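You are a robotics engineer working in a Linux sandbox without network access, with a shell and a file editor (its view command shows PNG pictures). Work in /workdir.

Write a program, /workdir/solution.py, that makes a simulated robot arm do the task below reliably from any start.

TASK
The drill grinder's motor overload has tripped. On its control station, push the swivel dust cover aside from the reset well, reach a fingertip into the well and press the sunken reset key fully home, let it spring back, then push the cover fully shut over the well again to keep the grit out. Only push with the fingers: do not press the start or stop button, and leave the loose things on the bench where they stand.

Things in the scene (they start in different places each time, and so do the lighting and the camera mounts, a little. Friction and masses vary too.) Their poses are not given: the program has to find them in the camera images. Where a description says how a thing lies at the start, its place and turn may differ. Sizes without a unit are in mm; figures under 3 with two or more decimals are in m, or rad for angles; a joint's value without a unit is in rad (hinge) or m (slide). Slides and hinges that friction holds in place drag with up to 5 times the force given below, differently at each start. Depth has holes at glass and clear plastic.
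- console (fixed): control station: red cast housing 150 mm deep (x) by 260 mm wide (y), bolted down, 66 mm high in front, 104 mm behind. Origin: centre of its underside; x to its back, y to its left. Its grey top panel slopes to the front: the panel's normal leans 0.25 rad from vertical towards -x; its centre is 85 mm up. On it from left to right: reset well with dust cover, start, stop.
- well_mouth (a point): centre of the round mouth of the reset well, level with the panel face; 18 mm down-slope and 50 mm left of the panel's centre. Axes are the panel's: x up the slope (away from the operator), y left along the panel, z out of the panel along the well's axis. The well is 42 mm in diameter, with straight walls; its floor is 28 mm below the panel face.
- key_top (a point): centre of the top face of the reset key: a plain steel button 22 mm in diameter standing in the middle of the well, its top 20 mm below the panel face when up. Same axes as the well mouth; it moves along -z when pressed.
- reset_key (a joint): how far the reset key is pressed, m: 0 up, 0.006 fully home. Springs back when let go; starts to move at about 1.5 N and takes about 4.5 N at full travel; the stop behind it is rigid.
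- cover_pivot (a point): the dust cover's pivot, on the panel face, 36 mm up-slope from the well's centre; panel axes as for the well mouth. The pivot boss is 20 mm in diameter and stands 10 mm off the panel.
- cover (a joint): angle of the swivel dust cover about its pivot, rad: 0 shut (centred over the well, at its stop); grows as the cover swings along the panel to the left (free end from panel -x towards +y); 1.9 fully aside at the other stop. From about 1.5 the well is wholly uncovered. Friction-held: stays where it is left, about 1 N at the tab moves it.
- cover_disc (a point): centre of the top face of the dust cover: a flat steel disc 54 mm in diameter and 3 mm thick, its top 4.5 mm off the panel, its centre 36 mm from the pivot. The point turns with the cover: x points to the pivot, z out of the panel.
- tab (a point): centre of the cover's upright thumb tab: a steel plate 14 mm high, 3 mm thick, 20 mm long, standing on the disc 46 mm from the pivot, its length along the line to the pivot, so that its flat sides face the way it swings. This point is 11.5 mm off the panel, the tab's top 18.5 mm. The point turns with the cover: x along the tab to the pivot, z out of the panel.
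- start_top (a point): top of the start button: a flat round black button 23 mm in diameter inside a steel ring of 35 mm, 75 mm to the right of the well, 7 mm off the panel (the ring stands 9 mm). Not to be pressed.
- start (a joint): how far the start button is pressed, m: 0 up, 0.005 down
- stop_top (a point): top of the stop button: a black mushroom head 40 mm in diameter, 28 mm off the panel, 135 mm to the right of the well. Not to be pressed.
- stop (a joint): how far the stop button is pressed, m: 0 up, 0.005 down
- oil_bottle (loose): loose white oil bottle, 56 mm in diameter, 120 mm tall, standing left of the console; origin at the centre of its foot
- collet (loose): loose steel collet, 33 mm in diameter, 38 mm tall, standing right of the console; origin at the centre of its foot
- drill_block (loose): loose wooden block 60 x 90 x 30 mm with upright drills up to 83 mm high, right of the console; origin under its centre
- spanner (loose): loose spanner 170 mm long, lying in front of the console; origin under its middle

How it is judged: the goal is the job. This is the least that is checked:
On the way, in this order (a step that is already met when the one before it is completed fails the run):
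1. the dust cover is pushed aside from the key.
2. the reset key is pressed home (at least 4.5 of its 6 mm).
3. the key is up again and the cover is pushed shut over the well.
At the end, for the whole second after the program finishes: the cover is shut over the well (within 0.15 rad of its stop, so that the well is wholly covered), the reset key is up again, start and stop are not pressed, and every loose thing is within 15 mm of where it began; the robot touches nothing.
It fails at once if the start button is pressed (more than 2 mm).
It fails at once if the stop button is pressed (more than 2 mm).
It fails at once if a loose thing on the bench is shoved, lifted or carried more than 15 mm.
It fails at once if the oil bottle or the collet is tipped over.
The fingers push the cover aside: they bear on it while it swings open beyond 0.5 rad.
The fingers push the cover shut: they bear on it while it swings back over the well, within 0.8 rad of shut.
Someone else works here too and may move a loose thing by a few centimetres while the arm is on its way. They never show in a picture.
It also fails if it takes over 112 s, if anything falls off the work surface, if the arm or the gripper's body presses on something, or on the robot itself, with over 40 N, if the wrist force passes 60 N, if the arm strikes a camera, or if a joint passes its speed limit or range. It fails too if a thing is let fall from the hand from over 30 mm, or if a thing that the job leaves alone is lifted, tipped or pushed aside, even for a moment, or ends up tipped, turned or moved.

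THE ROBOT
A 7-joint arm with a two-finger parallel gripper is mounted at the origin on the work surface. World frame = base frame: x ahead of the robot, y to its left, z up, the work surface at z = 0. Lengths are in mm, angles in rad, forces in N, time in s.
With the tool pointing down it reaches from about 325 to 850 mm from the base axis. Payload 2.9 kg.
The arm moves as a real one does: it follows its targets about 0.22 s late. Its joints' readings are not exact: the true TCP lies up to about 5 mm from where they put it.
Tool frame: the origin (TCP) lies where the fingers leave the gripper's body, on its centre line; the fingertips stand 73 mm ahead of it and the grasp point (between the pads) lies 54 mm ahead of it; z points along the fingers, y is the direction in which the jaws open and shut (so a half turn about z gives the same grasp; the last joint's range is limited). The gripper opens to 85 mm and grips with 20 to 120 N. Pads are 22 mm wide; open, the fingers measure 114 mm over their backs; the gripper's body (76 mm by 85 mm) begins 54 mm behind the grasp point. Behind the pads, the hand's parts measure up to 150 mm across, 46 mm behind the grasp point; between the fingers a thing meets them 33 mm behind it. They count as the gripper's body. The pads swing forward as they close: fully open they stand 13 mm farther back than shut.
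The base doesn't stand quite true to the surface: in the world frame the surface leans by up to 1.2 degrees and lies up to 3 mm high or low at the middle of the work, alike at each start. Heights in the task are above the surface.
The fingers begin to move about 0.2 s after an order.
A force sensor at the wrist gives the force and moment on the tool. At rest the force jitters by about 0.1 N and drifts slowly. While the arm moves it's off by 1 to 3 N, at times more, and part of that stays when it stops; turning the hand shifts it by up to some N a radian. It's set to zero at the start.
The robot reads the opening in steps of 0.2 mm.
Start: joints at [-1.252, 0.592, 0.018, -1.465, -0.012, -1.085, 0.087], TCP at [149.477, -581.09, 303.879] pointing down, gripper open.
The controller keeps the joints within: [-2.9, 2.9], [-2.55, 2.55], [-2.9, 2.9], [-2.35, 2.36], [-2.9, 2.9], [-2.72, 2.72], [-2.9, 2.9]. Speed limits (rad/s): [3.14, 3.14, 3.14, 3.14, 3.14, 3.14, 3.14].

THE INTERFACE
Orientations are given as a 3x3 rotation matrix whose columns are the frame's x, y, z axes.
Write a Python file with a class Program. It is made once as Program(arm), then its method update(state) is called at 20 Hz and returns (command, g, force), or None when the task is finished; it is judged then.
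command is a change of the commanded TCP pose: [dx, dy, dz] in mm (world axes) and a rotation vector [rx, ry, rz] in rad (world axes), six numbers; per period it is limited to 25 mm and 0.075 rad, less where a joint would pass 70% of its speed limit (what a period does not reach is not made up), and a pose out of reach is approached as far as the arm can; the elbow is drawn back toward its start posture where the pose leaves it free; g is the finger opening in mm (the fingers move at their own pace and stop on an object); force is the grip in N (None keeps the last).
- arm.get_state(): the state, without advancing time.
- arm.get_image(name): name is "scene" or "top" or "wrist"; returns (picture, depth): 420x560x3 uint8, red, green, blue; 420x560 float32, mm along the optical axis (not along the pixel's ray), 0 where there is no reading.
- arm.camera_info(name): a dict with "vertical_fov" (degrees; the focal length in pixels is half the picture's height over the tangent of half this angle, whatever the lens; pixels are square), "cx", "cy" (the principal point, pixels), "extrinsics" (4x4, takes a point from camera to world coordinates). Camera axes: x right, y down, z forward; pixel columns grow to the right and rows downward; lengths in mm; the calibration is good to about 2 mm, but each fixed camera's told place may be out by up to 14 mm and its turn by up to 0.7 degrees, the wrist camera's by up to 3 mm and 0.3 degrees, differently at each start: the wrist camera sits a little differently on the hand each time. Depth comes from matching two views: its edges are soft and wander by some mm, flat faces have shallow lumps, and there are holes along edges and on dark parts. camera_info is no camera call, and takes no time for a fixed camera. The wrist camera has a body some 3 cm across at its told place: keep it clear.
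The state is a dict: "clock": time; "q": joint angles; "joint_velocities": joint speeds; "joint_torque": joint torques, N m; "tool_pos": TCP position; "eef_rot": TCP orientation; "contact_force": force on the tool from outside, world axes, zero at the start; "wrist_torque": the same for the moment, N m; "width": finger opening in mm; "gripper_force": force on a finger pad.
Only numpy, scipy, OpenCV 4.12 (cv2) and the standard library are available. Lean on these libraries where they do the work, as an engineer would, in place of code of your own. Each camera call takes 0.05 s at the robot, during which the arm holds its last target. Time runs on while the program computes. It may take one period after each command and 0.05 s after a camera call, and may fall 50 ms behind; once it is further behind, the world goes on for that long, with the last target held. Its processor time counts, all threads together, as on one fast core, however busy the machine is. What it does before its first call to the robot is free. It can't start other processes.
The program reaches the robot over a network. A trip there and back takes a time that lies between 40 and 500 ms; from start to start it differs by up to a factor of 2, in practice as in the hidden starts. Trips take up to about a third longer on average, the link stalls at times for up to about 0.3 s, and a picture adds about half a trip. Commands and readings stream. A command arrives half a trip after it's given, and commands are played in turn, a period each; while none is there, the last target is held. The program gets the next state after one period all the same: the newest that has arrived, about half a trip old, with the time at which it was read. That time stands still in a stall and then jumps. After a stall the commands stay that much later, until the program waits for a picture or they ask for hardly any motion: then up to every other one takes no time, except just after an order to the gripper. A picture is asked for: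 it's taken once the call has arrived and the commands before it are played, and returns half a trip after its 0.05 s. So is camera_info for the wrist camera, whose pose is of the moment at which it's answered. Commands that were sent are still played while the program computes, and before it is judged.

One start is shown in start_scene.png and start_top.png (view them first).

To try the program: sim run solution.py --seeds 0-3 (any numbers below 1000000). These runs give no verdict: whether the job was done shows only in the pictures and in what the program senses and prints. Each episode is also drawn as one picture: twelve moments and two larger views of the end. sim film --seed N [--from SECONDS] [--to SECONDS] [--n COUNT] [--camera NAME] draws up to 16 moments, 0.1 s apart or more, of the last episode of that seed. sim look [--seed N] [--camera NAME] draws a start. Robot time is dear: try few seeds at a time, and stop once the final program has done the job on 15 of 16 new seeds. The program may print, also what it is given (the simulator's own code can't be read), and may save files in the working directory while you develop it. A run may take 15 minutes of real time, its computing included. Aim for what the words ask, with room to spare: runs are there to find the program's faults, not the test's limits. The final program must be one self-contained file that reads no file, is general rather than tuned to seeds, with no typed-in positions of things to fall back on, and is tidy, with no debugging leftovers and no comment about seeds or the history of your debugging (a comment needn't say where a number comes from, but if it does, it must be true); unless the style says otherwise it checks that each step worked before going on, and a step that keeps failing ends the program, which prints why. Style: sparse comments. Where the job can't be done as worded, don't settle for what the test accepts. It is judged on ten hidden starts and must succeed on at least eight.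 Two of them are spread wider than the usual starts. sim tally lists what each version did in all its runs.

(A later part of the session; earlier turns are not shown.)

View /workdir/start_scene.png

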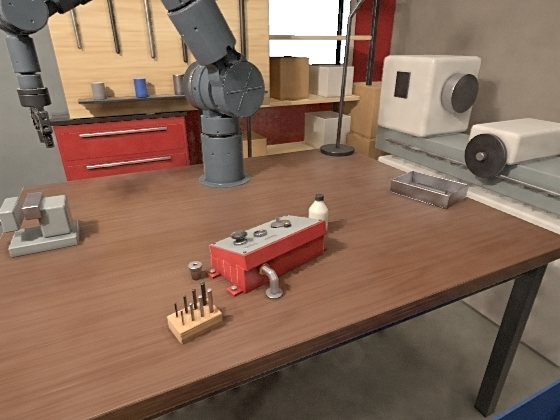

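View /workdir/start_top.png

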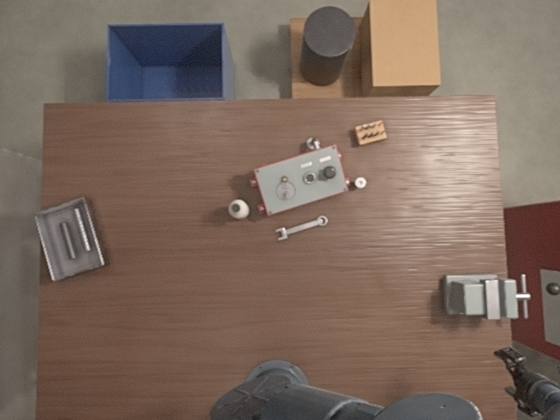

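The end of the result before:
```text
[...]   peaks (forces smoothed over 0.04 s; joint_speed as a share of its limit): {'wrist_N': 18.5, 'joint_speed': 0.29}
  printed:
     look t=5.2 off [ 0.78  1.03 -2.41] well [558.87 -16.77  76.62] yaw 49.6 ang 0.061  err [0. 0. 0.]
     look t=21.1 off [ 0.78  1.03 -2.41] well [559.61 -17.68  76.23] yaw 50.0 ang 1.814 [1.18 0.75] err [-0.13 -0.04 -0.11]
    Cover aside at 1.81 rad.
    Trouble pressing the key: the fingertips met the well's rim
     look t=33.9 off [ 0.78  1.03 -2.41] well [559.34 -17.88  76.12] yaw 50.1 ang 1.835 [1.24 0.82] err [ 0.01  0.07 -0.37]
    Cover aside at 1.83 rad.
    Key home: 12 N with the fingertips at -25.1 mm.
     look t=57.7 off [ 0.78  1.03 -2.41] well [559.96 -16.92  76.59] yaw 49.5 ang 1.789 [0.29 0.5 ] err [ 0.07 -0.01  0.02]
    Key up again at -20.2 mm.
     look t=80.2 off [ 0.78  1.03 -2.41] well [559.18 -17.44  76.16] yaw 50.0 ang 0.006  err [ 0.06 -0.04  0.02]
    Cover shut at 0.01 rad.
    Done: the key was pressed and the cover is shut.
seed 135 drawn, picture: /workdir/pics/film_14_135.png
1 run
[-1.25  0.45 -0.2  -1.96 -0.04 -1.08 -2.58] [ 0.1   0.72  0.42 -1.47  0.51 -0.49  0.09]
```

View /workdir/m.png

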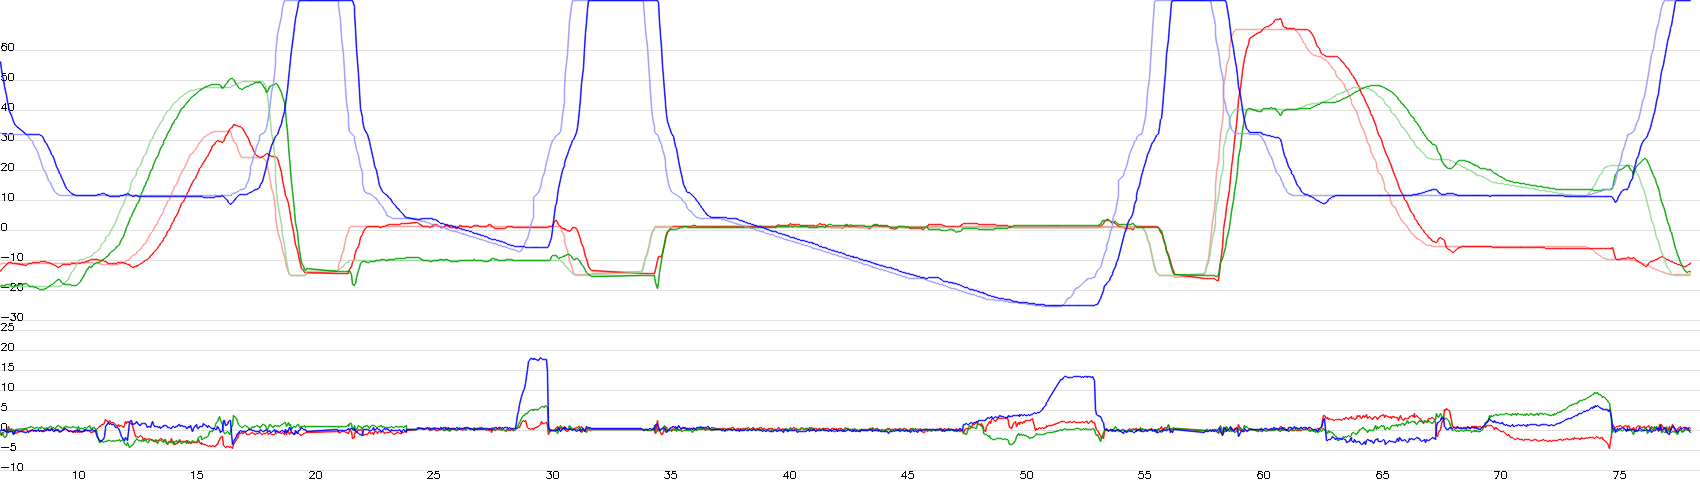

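```bash
cd /workdir; sim run solution.py --seeds 5000-5003; sim run solution.py --seeds 5004-5007
```

```text
seed 5000: ran (72.66 s, 0.52 s of it while the program computed)
  peaks (forces smoothed over 0.04 s; joint_speed as a share of its limit): {'wrist_N': 14.21, 'joint_speed': 0.27}
  printed:
    Cover aside at 1.77 rad.
    Key home: 12 N with the fingertips at -26.5 mm.
    Key up again at -19.8 mm.
    Cover shut at 0.00 rad.
    Done: the key was pressed and the cover is shut.
seed 5001: ran (69.57 s, 0.41 s of it while the program computed)
  peaks (forces smoothed over 0.04 s; joint_speed as a share of its limit): {'wrist_N': 16.48, 'joint_speed': 0.26}
  printed:
    Cover aside at 1.78 rad.
    Key home: 14 N with the fingertips at -26.1 mm.
    Key up again at -20.1 mm.
    Cover shut at 0.00 rad.
    Done: the key was pressed and the cover is shut.
seed 5002: ran (72.03 s, 0.53 s of it while the program computed)
  peaks (forces smoothed over 0.04 s; joint_speed as a share of its limit): {'wrist_N': 14.56, 'joint_speed': 0.27}
  printed:
    Cover aside at 1.80 rad.
    Key home: 12 N with the fingertips at -25.6 mm.
    Key up again at -20.0 mm.
    Cover shut at -0.00 rad.
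    Done: the key was pressed and the cover is shut.
seed 5003: ran (67.92 s, 0.53 s of it while the program computed)
  peaks (forces smoothed over 0.04 s; joint_speed as a share of its limit): {'wrist_N': 14.63, 'joint_speed': 0.27}
  printed:
    Cover aside at 1.74 rad.
    Key home: 12 N with the fingertips at -25.3 mm.
    Key up again at -20.1 mm.
    Cover shut at -0.02 rad.
    Done: the key was pressed and the cover is shut.
seed 5000 drawn, picture: /workdir/pics/film_18_5000.png
seed 5001 drawn, picture: /workdir/pics/film_18_5001.png
seed 5002 drawn, picture: /workdir/pics/film_18_5002.png
seed 5003 drawn, picture: /workdir/pics/film_18_5003.png
4 run
seed 5004: ran (73.77 s, 0.47 s of it while the program computed)
  peaks (forces smoothed over 0.04 s; joint_speed as a share of its limit): {'wrist_N': 15.63, 'joint_speed': 0.26}
  printed:
    Cover aside at 1.76 rad.
    Key home: 13 N with the fingertips at -25.8 mm.
    Key up again at -20.1 mm.
    Cover shut at -0.00 rad.
    Done: the key was pressed and the cover is shut.
seed 5005: ran (68.98 s, 0.53 s of it while the program computed)
  peaks (forces smoothed over 0.04 s; joint_speed as a share of its limit): {'wrist_N': 13.05, 'joint_speed': 0.26}
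  printed:
    Cover aside at 1.79 rad.
    Key home: 11 N with the fingertips at -26.4 mm.
    Key up again at -20.0 mm.
    Cover shut at 0.01 rad.
    Done: the key was pressed and the cover is shut.
seed 5006: ran (69.84 s, 0.43 s of it while the program computed)
  peaks (forces smoothed over 0.04 s; joint_speed as a share of its limit): {'wrist_N': 16.81, 'joint_speed': 0.26}
  printed:
    Cover aside at 1.76 rad.
    Key home: 15 N with the fingertips at -25.6 mm.
    Key up again at -19.9 mm.
    Cover shut at -0.00 rad.
    Done: the key was pressed and the cover is shut.
seed 5007: ran (74.39 s, 0.49 s of it while the program computed)
  peaks (forces smoothed over 0.04 s; joint_speed as a share of its limit): {'wrist_N': 15.07, 'joint_speed': 0.28}
  printed:
    Cover aside at 1.80 rad.
    Key home: 13 N with the fingertips at -26.3 mm.
    Key up again at -20.1 mm.
    Cover shut at 0.01 rad.
    Done: the key was pressed and the cover is shut.
seed 5004 drawn, picture: /workdir/pics/film_22_5004.png
seed 5005 drawn, picture: /workdir/pics/film_22_5005.png
seed 5006 drawn, picture: /workdir/pics/film_22_5006.png
seed 5007 drawn, picture: /workdir/pics/film_22_5007.png
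4 run
```

```bash
cd /workdir; sim run solution.py --seeds 5008-5011 | grep -v drawn; sim run solution.py --seeds 5012-5015 | grep -v drawn; sim tally; python3 - <<'E'
import cv2,glob,numpy as np
t=[cv2.resize(cv2.imread(glob.glob(f'pics/film_*_{s}.png')[0])[675:],(800,300),interpolation=cv2.INTER_AREA) for s in range(5000,5016)]
for k in(0,1): cv2.imwrite(f'm{k}.png',np.vstack([np.hstack(t[8*k+i:8*k+i+2]) for i in range(0,8,2)]))
E
```

View /workdir/m0.png

View /workdir/m1.png

```bash
cd /workdir; sed -n '1,45p;195,460p' solution.py
```

```text
seed 5008: ran (72.01 s, 0.47 s of it while the program computed)
  peaks (forces smoothed over 0.04 s; joint_speed as a share of its limit): {'wrist_N': 13.68, 'joint_speed': 0.27}
  printed:
    Cover aside at 1.82 rad.
    Key home: 11 N with the fingertips at -26.8 mm.
    Key up again at -20.0 mm.
    Cover shut at -0.00 rad.
    Done: the key was pressed and the cover is shut.
seed 5009: ran (71.62 s, 0.7 s of it while the program computed)
  peaks (forces smoothed over 0.04 s; joint_speed as a share of its limit): {'wrist_N': 18.5, 'joint_speed': 0.26}
  printed:
    Cover aside at 1.73 rad.
    Key home: 15 N with the fingertips at -26.2 mm.
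    Key up again at -20.1 mm.
    Cover shut at 0.01 rad.
    Done: the key was pressed and the cover is shut.
seed 5010: ran (67.12 s, 0.38 s of it while the program computed)
  peaks (forces smoothed over 0.04 s; joint_speed as a share of its limit): {'wrist_N': 13.29, 'joint_speed': 0.26}
  printed:
    Cover aside at 1.80 rad.
    Key home: 11 N with the fingertips at -25.6 mm.
    Key up again at -19.9 mm.
    Cover shut at 0.00 rad.
    Done: the key was pressed and the cover is shut.
seed 5011: ran (71.35 s, 0.39 s of it while the program computed)
  peaks (forces smoothed over 0.04 s; joint_speed as a share of its limit): {'wrist_N': 19.61, 'joint_speed': 0.26}
  printed:
    Cover aside at 1.75 rad.
    Key home: 16 N with the fingertips at -26.9 mm.
    Key up again at -19.9 mm.
    Cover shut at -0.01 rad.
    Done: the key was pressed and the cover is shut.
4 run
seed 5012: ran (71.63 s, 0.5 s of it while the program computed)
  peaks (forces smoothed over 0.04 s; joint_speed as a share of its limit): {'wrist_N': 12.87, 'joint_speed': 0.27}
  printed:
    Cover aside at 1.80 rad.
    Key home: 11 N with the fingertips at -26.7 mm.
    Key up again at -20.1 mm.
    Cover shut at 0.01 rad.
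    Done: the key was pressed and the cover is shut.
seed 5013: ran (74.48 s, 0.49 s of it while the program computed)
  peaks (forces smoothed over 0.04 s; joint_speed as a share of its limit): {'wrist_N': 13.58, 'joint_speed': 0.26}
  printed:
    Cover aside at 1.78 rad.
    Key home: 12 N with the fingertips at -27.5 mm.
    Key up again at -20.2 mm.
    Cover shut at 0.00 rad.
    Done: the key was pressed and the cover is shut.
seed 5014: ran (69.47 s, 0.43 s of it while the program computed)
  peaks (forces smoothed over 0.04 s; joint_speed as a share of its limit): {'wrist_N': 13.81, 'joint_speed': 0.25}
  printed:
    Cover aside at 1.80 rad.
    Key home: 11 N with the fingertips at -26.3 mm.
    Key up again at -20.0 mm.
    Cover shut at -0.01 rad.
    Done: the key was pressed and the cover is shut.
seed 5015: ran (66.93 s, 0.53 s of it while the program computed)
  peaks (forces smoothed over 0.04 s; joint_speed as a share of its limit): {'wrist_N': 14.16, 'joint_speed': 0.26}
  printed:
    Cover aside at 1.78 rad.
    Key home: 12 N with the fingertips at -25.1 mm.
    Key up again at -20.3 mm.
    Cover shut at -0.00 rad.
    Done: the key was pressed and the cover is shut.
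4 run
version 1, probe0.py: 2 runs, on seeds 1-2; peak wrist force 0 N, highest fall 0 mm, largest shift of a thing to be left alone 0 mm
version 2, probe1.py: 2 runs, on seeds 1-2; peak wrist force 2 N, highest fall 0 mm, largest shift of a thing to be left alone 0 mm
version 3, dbg.py: 2 runs, on seeds 1-2; peak wrist force 26 N, highest fall 0 mm, largest shift of a thing to be left alone 0 mm
version 4, dbg.py: 3 runs, on seeds 15-16,18; peak wrist force 15 N, highest fall 0 mm, largest shift of a thing to be left alone 0 mm
version 5, dbg.py: 3 runs, on seeds 113,135,175; peak wrist force 17 N, highest fall 0 mm, largest shift of a thing to be left alone 0 mm
version 6, dbg.py: 1 runs, on seeds 135; peak wrist force 60 N, highest fall 0 mm, largest shift of a thing to be left alone 0 mm
version 7, dbg.py: 1 runs, on seeds 135; peak wrist force 18 N, highest fall 0 mm, largest shift of a thing to be left alone 0 mm
version 8, solution.py as it stands: 16 runs, on seeds 5000-5015; peak wrist force 20 N, highest fall 0 mm, largest shift of a thing to be left alone 0 mm
```

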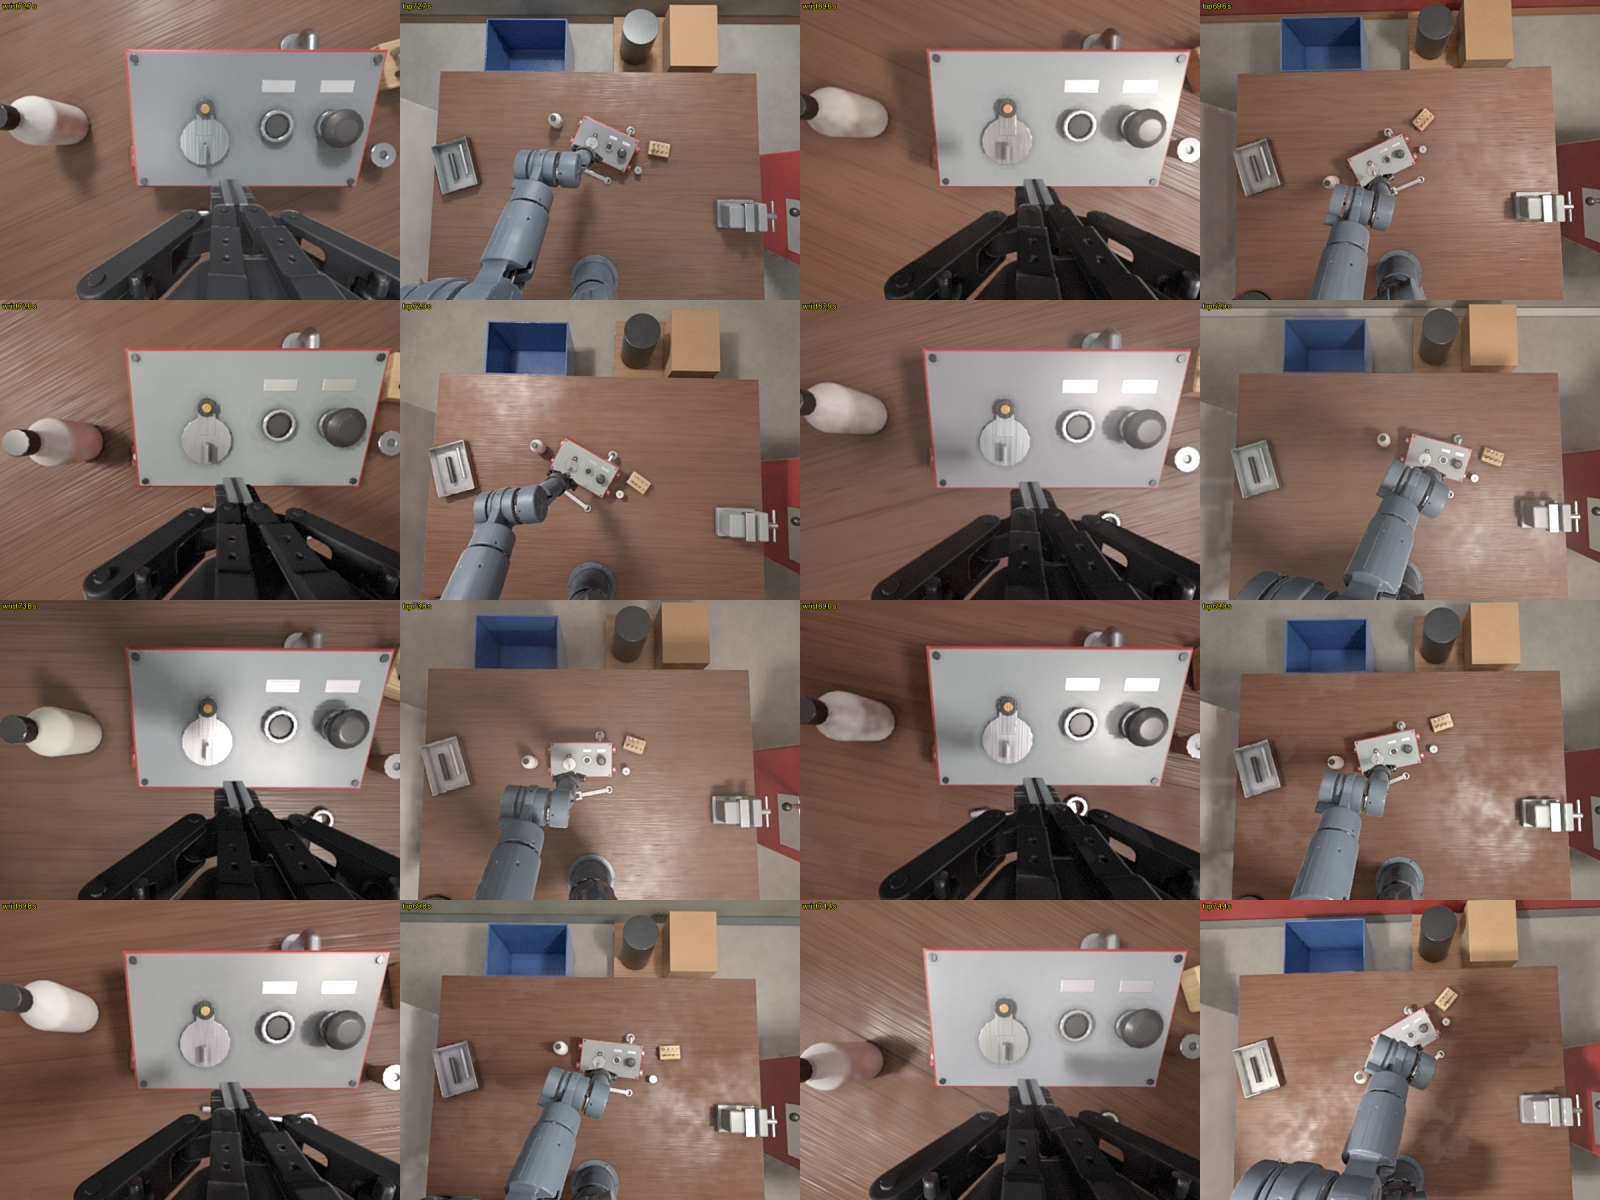

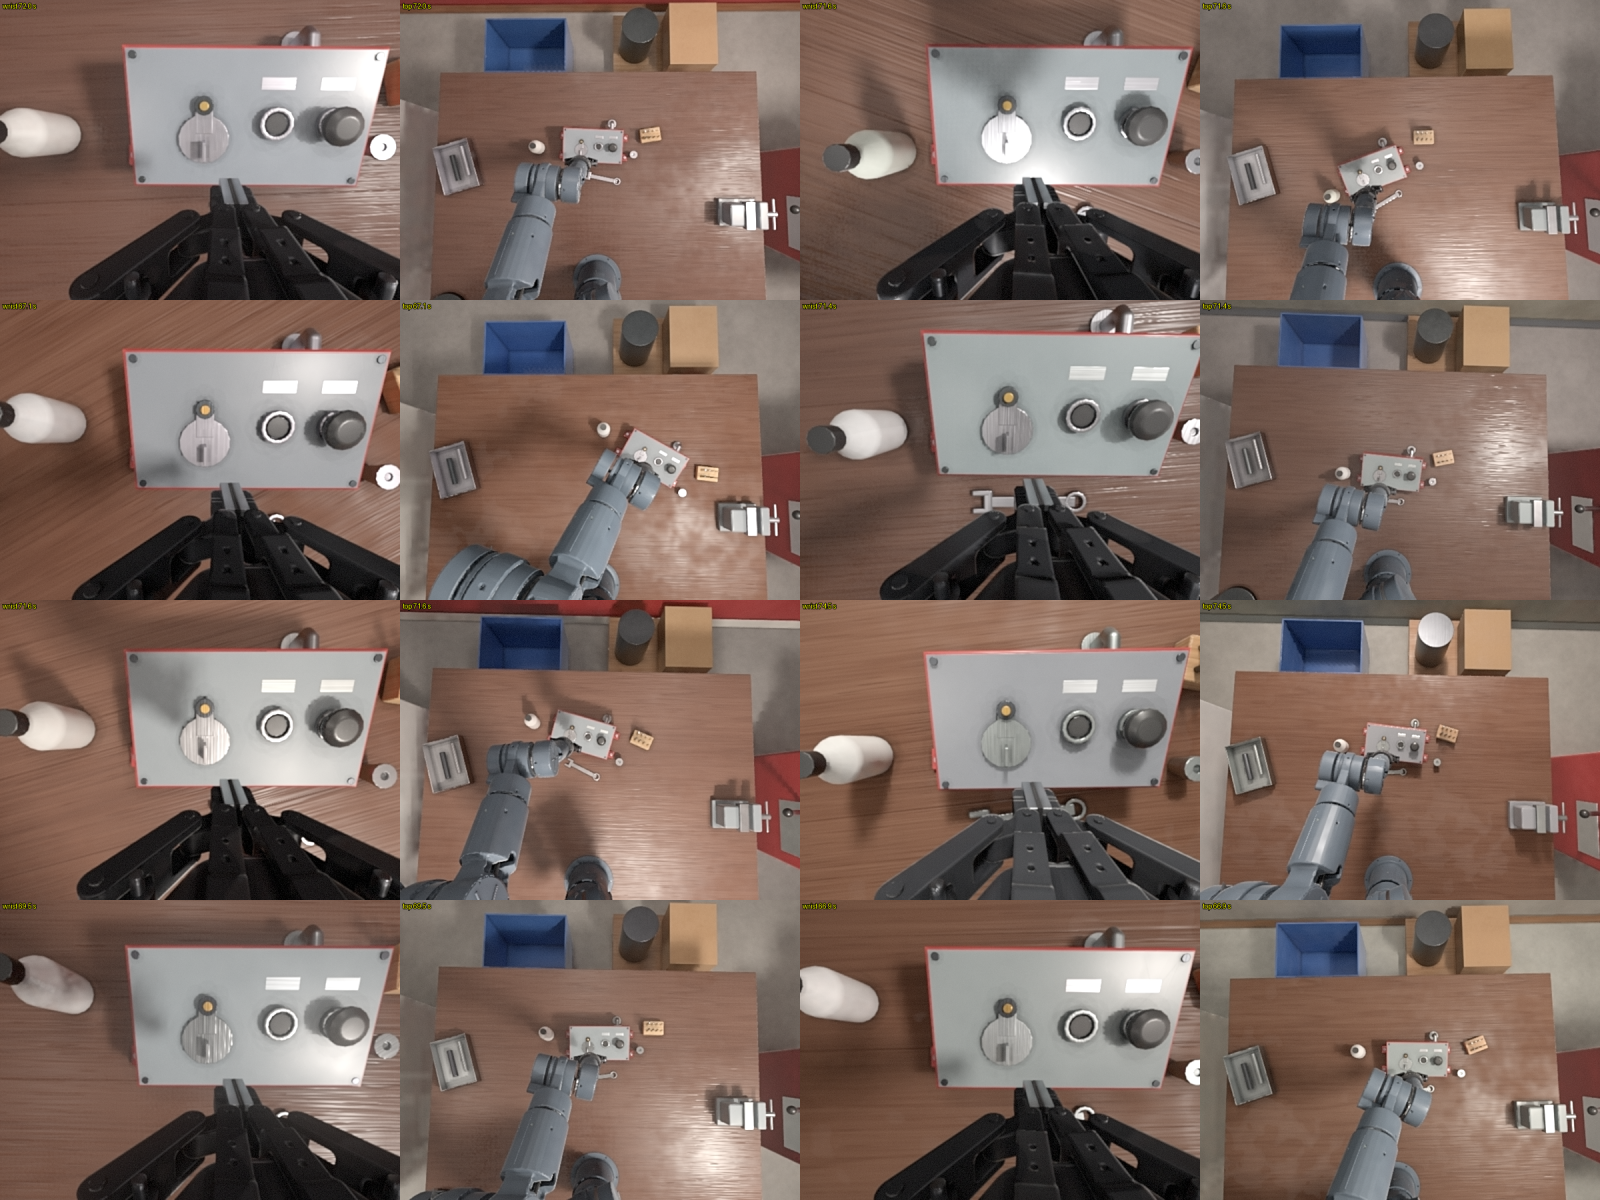

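```text
"""Reset the grinder's overload: swing the dust cover aside, press the key, shut the cover.

Lengths are in mm. The panel frame has its origin at the mouth of the well, x up the slope,
y to the left and z out of the panel. The fingers stay shut and serve as one pusher.
"""
import cv2
import numpy as np
from scipy import ndimage
from scipy.spatial.transform import Rotation

PERIOD = 0.05
ATTEMPTS = 3
GRIP = 60.0

SLOPE = 0.25
WELL_FROM_CENTRE = np.array([-18.0, 50.0, 0.0])
WELL_RADIUS = 21.0
PIVOT = np.array([36.0, 0.0])
START = np.array([18.0, -75.0])
STOP = np.array([18.0, -135.0])
KEY_UP, KEY_HOME = -20.0, -26.0
TAB_RADIUS = 46.0

TIP = 73.0
PAD_EDGE = 11.0
PAD_END_SEEN = 67.5  # where the pads end in the depth picture, along the tool's z
TAB_REACH = PAD_EDGE + 1.5
TAB_GAP = 9.0
WRIST_BEHIND_TIP = 350.0
WRIST_MIN_RADIUS = 370.0
MAX_TWIST = 2.25  # of the hand from the arm's bearing: keeps the last joint in range

VIEW = (-15.0, -15.0, 85.0)
CLEAR_HEIGHT = 32.0
PUSH_HEIGHT = 11.5
ASIDE, ASIDE_ENOUGH, SHUT_ENOUGH = 1.77, 1.6, 0.06
BUMP_FORCE, RIM_FORCE, KEY_FORCE, SHUT_FORCE = 18.0, 5.0, 8.5, 7.0


class Failure(Exception):
    """The job cannot go on."""


class Miss(Exception):
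    """One attempt at a step went wrong."""
        raise Miss("the cover is not in the wrist picture")
    moments = cv2.moments(cv2.convexHull(arm[cover].astype(np.float32)))
    return np.arctan2(moments["m01"], -moments["m10"])


def key_height(points):
    key = (np.linalg.norm(points[..., :2], axis=-1) < 7) & (points[..., 2] < 25)
    if np.count_nonzero(key) < 30:
        raise Miss("the key is not in the wrist picture")
    return np.median(points[key][:, 2])


def well_centre(points, camera):
    """Centre of the open well's mouth: where the rays to sunken points cross the panel."""
    sunk = largest_blob((np.linalg.norm(points[..., :2], axis=-1) < 30) & (points[..., 2] < -2.5))
    if np.count_nonzero(sunk) < 500:
        raise Miss("the well is not in the wrist picture")
    rays = points[sunk] - camera
    mouth = camera[:2] - rays[:, :2] * camera[2] / rays[:, 2:]
    centre, axes, _ = cv2.fitEllipse(cv2.convexHull(mouth.astype(np.float32)))
    if np.abs(np.array(axes) - 2 * WELL_RADIUS).max() > 6 or np.linalg.norm(centre) > 5:
        raise Miss("the well's mouth does not look clear and round")
    return np.array(centre)


class Program:
    def __init__(self, arm):
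        self.arm = arm
        self.state = None
        self.target = None
        self.rest_force = np.zeros(3)
        self.offset = None
        self.panel = None
        self.points = None
        self.camera = None
        self.angle = None
        self.commands = self.job()

    def update(self, state):
        self.state = state
        try:
            command = next(self.commands, None)
        except Failure as reason:
            print(f"Stopped: {reason}")
            return None
        return None if command is None else (command, 0.0, GRIP)

    def job(self):
        self.target = self.measured()
        yield from self.attempt("finding the console", self.locate)
        yield from self.travel(self.hand(VIEW))
        yield from self.attempt("measuring the panel", self.look)
        yield from self.attempt("pushing the cover aside", self.open_cover)
        yield from self.attempt("pressing the key", self.press_key)
        yield from self.attempt("letting the key spring back", self.check_key)
        yield from self.attempt("shutting the cover", self.shut_cover)
        print("Done: the key was pressed and the cover is shut.")

    def attempt(self, name, step):
        for _ in range(ATTEMPTS):
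            try:
                return (yield from step())
            except Miss as reason:
                print(f"Trouble {name}: {reason}")
                if self.panel is not None:
                    yield from self.withdraw()
        raise Failure(f"{name} failed {ATTEMPTS} times")

    # Motion

    def measured(self):
        return pose(self.state["eef_rot"], self.state["tool_pos"])

    def load(self):
        return np.asarray(self.state["contact_force"]) - self.rest_force

    def hand(self, tip, yaw=0.0):
        """Tool pose with the fingertips at a point of the panel frame.

        It stands square to the panel, but more upright where the elbow would fold too far.
        """
        wrist = apply(self.panel, np.add(tip, [0, 0, WRIST_BEHIND_TIP]))
        lean = np.clip((WRIST_MIN_RADIUS - np.hypot(*wrist[:2])) / WRIST_BEHIND_TIP, 0, SLOPE)
        rot = Rotation.from_rotvec([0, lean, 0]).as_matrix() @ about_z(yaw) @ np.diag([1.0, -1.0, -1.0])
        return self.panel @ pose(rot, tip - TIP * rot[:, 2])

    def tip(self, tool):
        return within(self.panel, apply(tool, [0, 0, TIP]))

    def beside_tab(self, angle, lead, height):
        """Tool pose with the pads' edges facing the tab, `lead` mm ahead of it on its way open."""
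        outward = np.array([-np.cos(angle), np.sin(angle)])
        onward = np.array([np.sin(angle), np.cos(angle)])
        twist = np.arctan2(self.panel[1, 0], self.panel[0, 0]) - np.arctan2(self.panel[1, 3], self.panel[0, 3])
        yaw = min(np.pi / 2 - angle, MAX_TWIST - twist)
        return self.hand([*(PIVOT + TAB_RADIUS * outward + lead * onward), height], yaw)

    def follow(self, poses, limit=np.inf):
        for goal in poses:
            if np.linalg.norm(self.load()) > limit:
                force = np.linalg.norm(self.load())
                yield from self.move(self.measured(), speed=120)
                raise Miss(f"unexpected contact of {force:.0f} N")
            command, self.target = difference(goal, self.target), goal
            yield command

    def hold(self, duration, limit=np.inf):
        yield from self.follow([self.target] * round(duration / PERIOD), limit)

    def move(self, goal, speed=120.0, limit=np.inf):
        start = self.target
        shift, turn = np.split(difference(goal, start), 2)
        shares = eased(max(np.linalg.norm(shift) / speed, np.linalg.norm(turn) / 1.1))
        yield from self.follow(
            (pose(Rotation.from_rotvec(s * turn).as_matrix() @ start[:3, :3], start[:3, 3] + s * shift)
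             for s in shares), limit)

    def travel(self, goal):
        """Swing round the base, so as not to pass close to it."""
        start = self.target
        swing = np.arctan2(goal[1, 3], goal[0, 3]) - np.arctan2(start[1, 3], start[0, 3])
        shift, turn = np.split(difference(pose(about_z(-swing), 0) @ goal, start), 2)
        shares = eased(max(abs(swing) / 0.6, np.linalg.norm(turn) / 0.6, np.linalg.norm(shift) / 200))
        yield from self.follow(
            pose(about_z(s * swing), 0)
            @ pose(Rotation.from_rotvec(s * turn).as_matrix() @ start[:3, :3], start[:3, 3] + s * shift)
            for s in shares)

    def catch_up(self):
        """Wait until the commands sent have been played; gives the wrist camera's data."""
        info = self.arm.camera_info("wrist")
        self.state = self.arm.get_state()
        return info

    def settle(self, limit=np.inf):
        yield from self.hold(0.5, limit)
        self.catch_up()

    def line_up(self, goal, speed=120.0):
        """Move through free air, check the arrival and zero the force there."""
        yield from self.move(goal, speed)
        for _ in range(4):
            yield from self.settle()
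            error = difference(goal, self.measured())
            if np.linalg.norm(error[:3]) < 2:
                break
        if np.linalg.norm(error[:3]) > 4 or np.linalg.norm(error[3:]) > 0.04:
            self.target = self.measured()
            raise Miss("the arm did not reach its pose")
        self.rest_force = np.array(self.state["contact_force"])

    def creep(self, direction, distance, speed, force, linger=0.0):
        """Advance until the resistance reaches `force`, or by `distance` at most."""
        step = pose(np.eye(3), direction * speed * PERIOD)
        moving = round(distance / speed / PERIOD)
        for count in range(moving + round(linger / PERIOD)):
            if -self.load() @ direction > force:
                return
            yield from self.follow([step @ self.target if count < moving else self.target], BUMP_FORCE + force)

    def withdraw(self):
        """Lift straight out from the panel, then go to the viewing pose."""
        rise = CLEAR_HEIGHT - self.tip(self.target)[2]
        if rise > 0:
            yield from self.move(pose(np.eye(3), rise * self.panel[:3, 2]) @ self.target, speed=35)
        yield from self.move(self.hand(VIEW))

    # Steps

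    def locate(self):
        yield from self.hold(0.1)
        depth = self.arm.get_image("top")[1]
        info = self.arm.camera_info("top")
        self.panel = find_console(apply(np.asarray(info["extrinsics"]), camera_points(depth, info)))

    def look(self):
        """Measure the panel frame and the cover's angle from the viewing pose."""
        yield from self.hold(0.6)
        before = np.asarray(self.catch_up()["extrinsics"])
        for _ in range(4):
            depth = self.arm.get_image("wrist")[1]
            info = self.catch_up()
            camera = np.array(info["extrinsics"])
            if np.linalg.norm(camera[:3, 3] - before[:3, 3]) < 1:
                break
            before = camera
        else:
            raise Miss("the arm does not come to rest")
        tool = self.measured()
        if np.linalg.norm(difference(self.target, tool)[:3]) > 1.5:
            self.target = tool
        seen = camera_points(cv2.medianBlur(depth, 3), info)
        if self.offset is None:
            mount = np.linalg.inv(tool) @ camera
            self.offset = camera_offset(apply(mount, seen), mount[:3, 3])
        camera[:3, 3] += tool[:3, :3] @ self.offset
        cloud = apply(camera, seen)
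        self.panel = refine_panel(self.panel, cloud)
        self.points, self.camera = within(self.panel, cloud), within(self.panel, camera[:3, 3])
        self.angle = cover_angle(self.points)

    def swing_cover(self, goal):
        """Come down beside the tab and push it round to an angle."""
        start, side = self.angle, np.sign(self.angle - goal)
        self.angle = None
        yield from self.line_up(self.beside_tab(start, side * (TAB_REACH + TAB_GAP), CLEAR_HEIGHT))
        yield from self.move(self.beside_tab(start, side * (TAB_REACH + TAB_GAP), PUSH_HEIGHT), 20, BUMP_FORCE)
        yield from self.move(self.beside_tab(start, side * TAB_REACH, PUSH_HEIGHT), 15, BUMP_FORCE)
        angles = start + (goal - start) * eased(abs(goal - start) / 0.45)
        yield from self.follow((self.beside_tab(a, side * TAB_REACH, PUSH_HEIGHT) for a in angles), BUMP_FORCE)
        yield from self.hold(0.5, BUMP_FORCE)

    def open_cover(self):
        if self.angle is None:
            yield from self.look()
        if self.angle < ASIDE_ENOUGH:
            yield from self.swing_cover(ASIDE)
            yield from self.move(self.beside_tab(ASIDE, -TAB_REACH - TAB_GAP, PUSH_HEIGHT + 2), 25)
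            yield from self.withdraw()
            yield from self.look()
        if self.angle < ASIDE_ENOUGH:
            raise Miss(f"the cover is only {self.angle:.2f} rad aside")
        print(f"Cover aside at {self.angle:.2f} rad.")

    def press_key(self):
        if self.angle is None:
            yield from self.open_cover()
        self.angle = None
        well = well_centre(self.points, self.camera)
        inward = -self.panel[:3, 2]
        yield from self.move(self.hand([*well, CLEAR_HEIGHT]))
        yield from self.move(self.hand([*well, 12]), 40)
        yield from self.line_up(self.hand([*well, 4]), 12)
        yield from self.creep(inward, -KEY_UP, 2.5, RIM_FORCE, linger=0.5)
        if -self.load() @ inward > RIM_FORCE:
            raise Miss("the fingertips met the well's rim")
        self.rest_force = np.array(self.state["contact_force"])
        yield from self.creep(inward, 7, 2.5, KEY_FORCE)
        yield from self.creep(inward, 7, 1.0, KEY_FORCE, linger=0.8)
        self.catch_up()
        force, depth = -self.load() @ inward, self.tip(self.measured())[2]
        if force < KEY_FORCE - 1.5 or not KEY_HOME - 3 < depth < KEY_HOME + 3.5:
            raise Miss(f"no firm stop at the key's depth: {force:.0f} N at {depth:.1f} mm")
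        print(f"Key home: {force:.0f} N with the fingertips at {depth:.1f} mm.")
        yield from self.move(self.hand([*well, KEY_UP + 4]), 10)
        yield from self.withdraw()

    def check_key(self):
        yield from self.look()
        height = key_height(self.points)
        if height < KEY_UP - 3:
            raise Miss(f"the key's top is at {height:.1f} mm")
        print(f"Key up again at {height:.1f} mm.")

    def shut_cover(self):
        if self.angle is None:
            yield from self.look()
        if self.angle > SHUT_ENOUGH:
            short, onward = min(0.25, self.angle - 0.01), -self.panel[:3, 1]
            yield from self.swing_cover(short)
            yield from self.creep(onward, short * TAB_RADIUS - 4, 4.0, SHUT_FORCE + 4)
            drag = -self.load() @ onward
            yield from self.creep(onward, 7.5, 1.3, np.clip(drag + 4, SHUT_FORCE, SHUT_FORCE + 4), linger=0.8)
            yield from self.move(self.beside_tab(0, TAB_REACH + TAB_GAP, PUSH_HEIGHT + 2), 15)
            yield from self.withdraw()
            yield from self.look()
```

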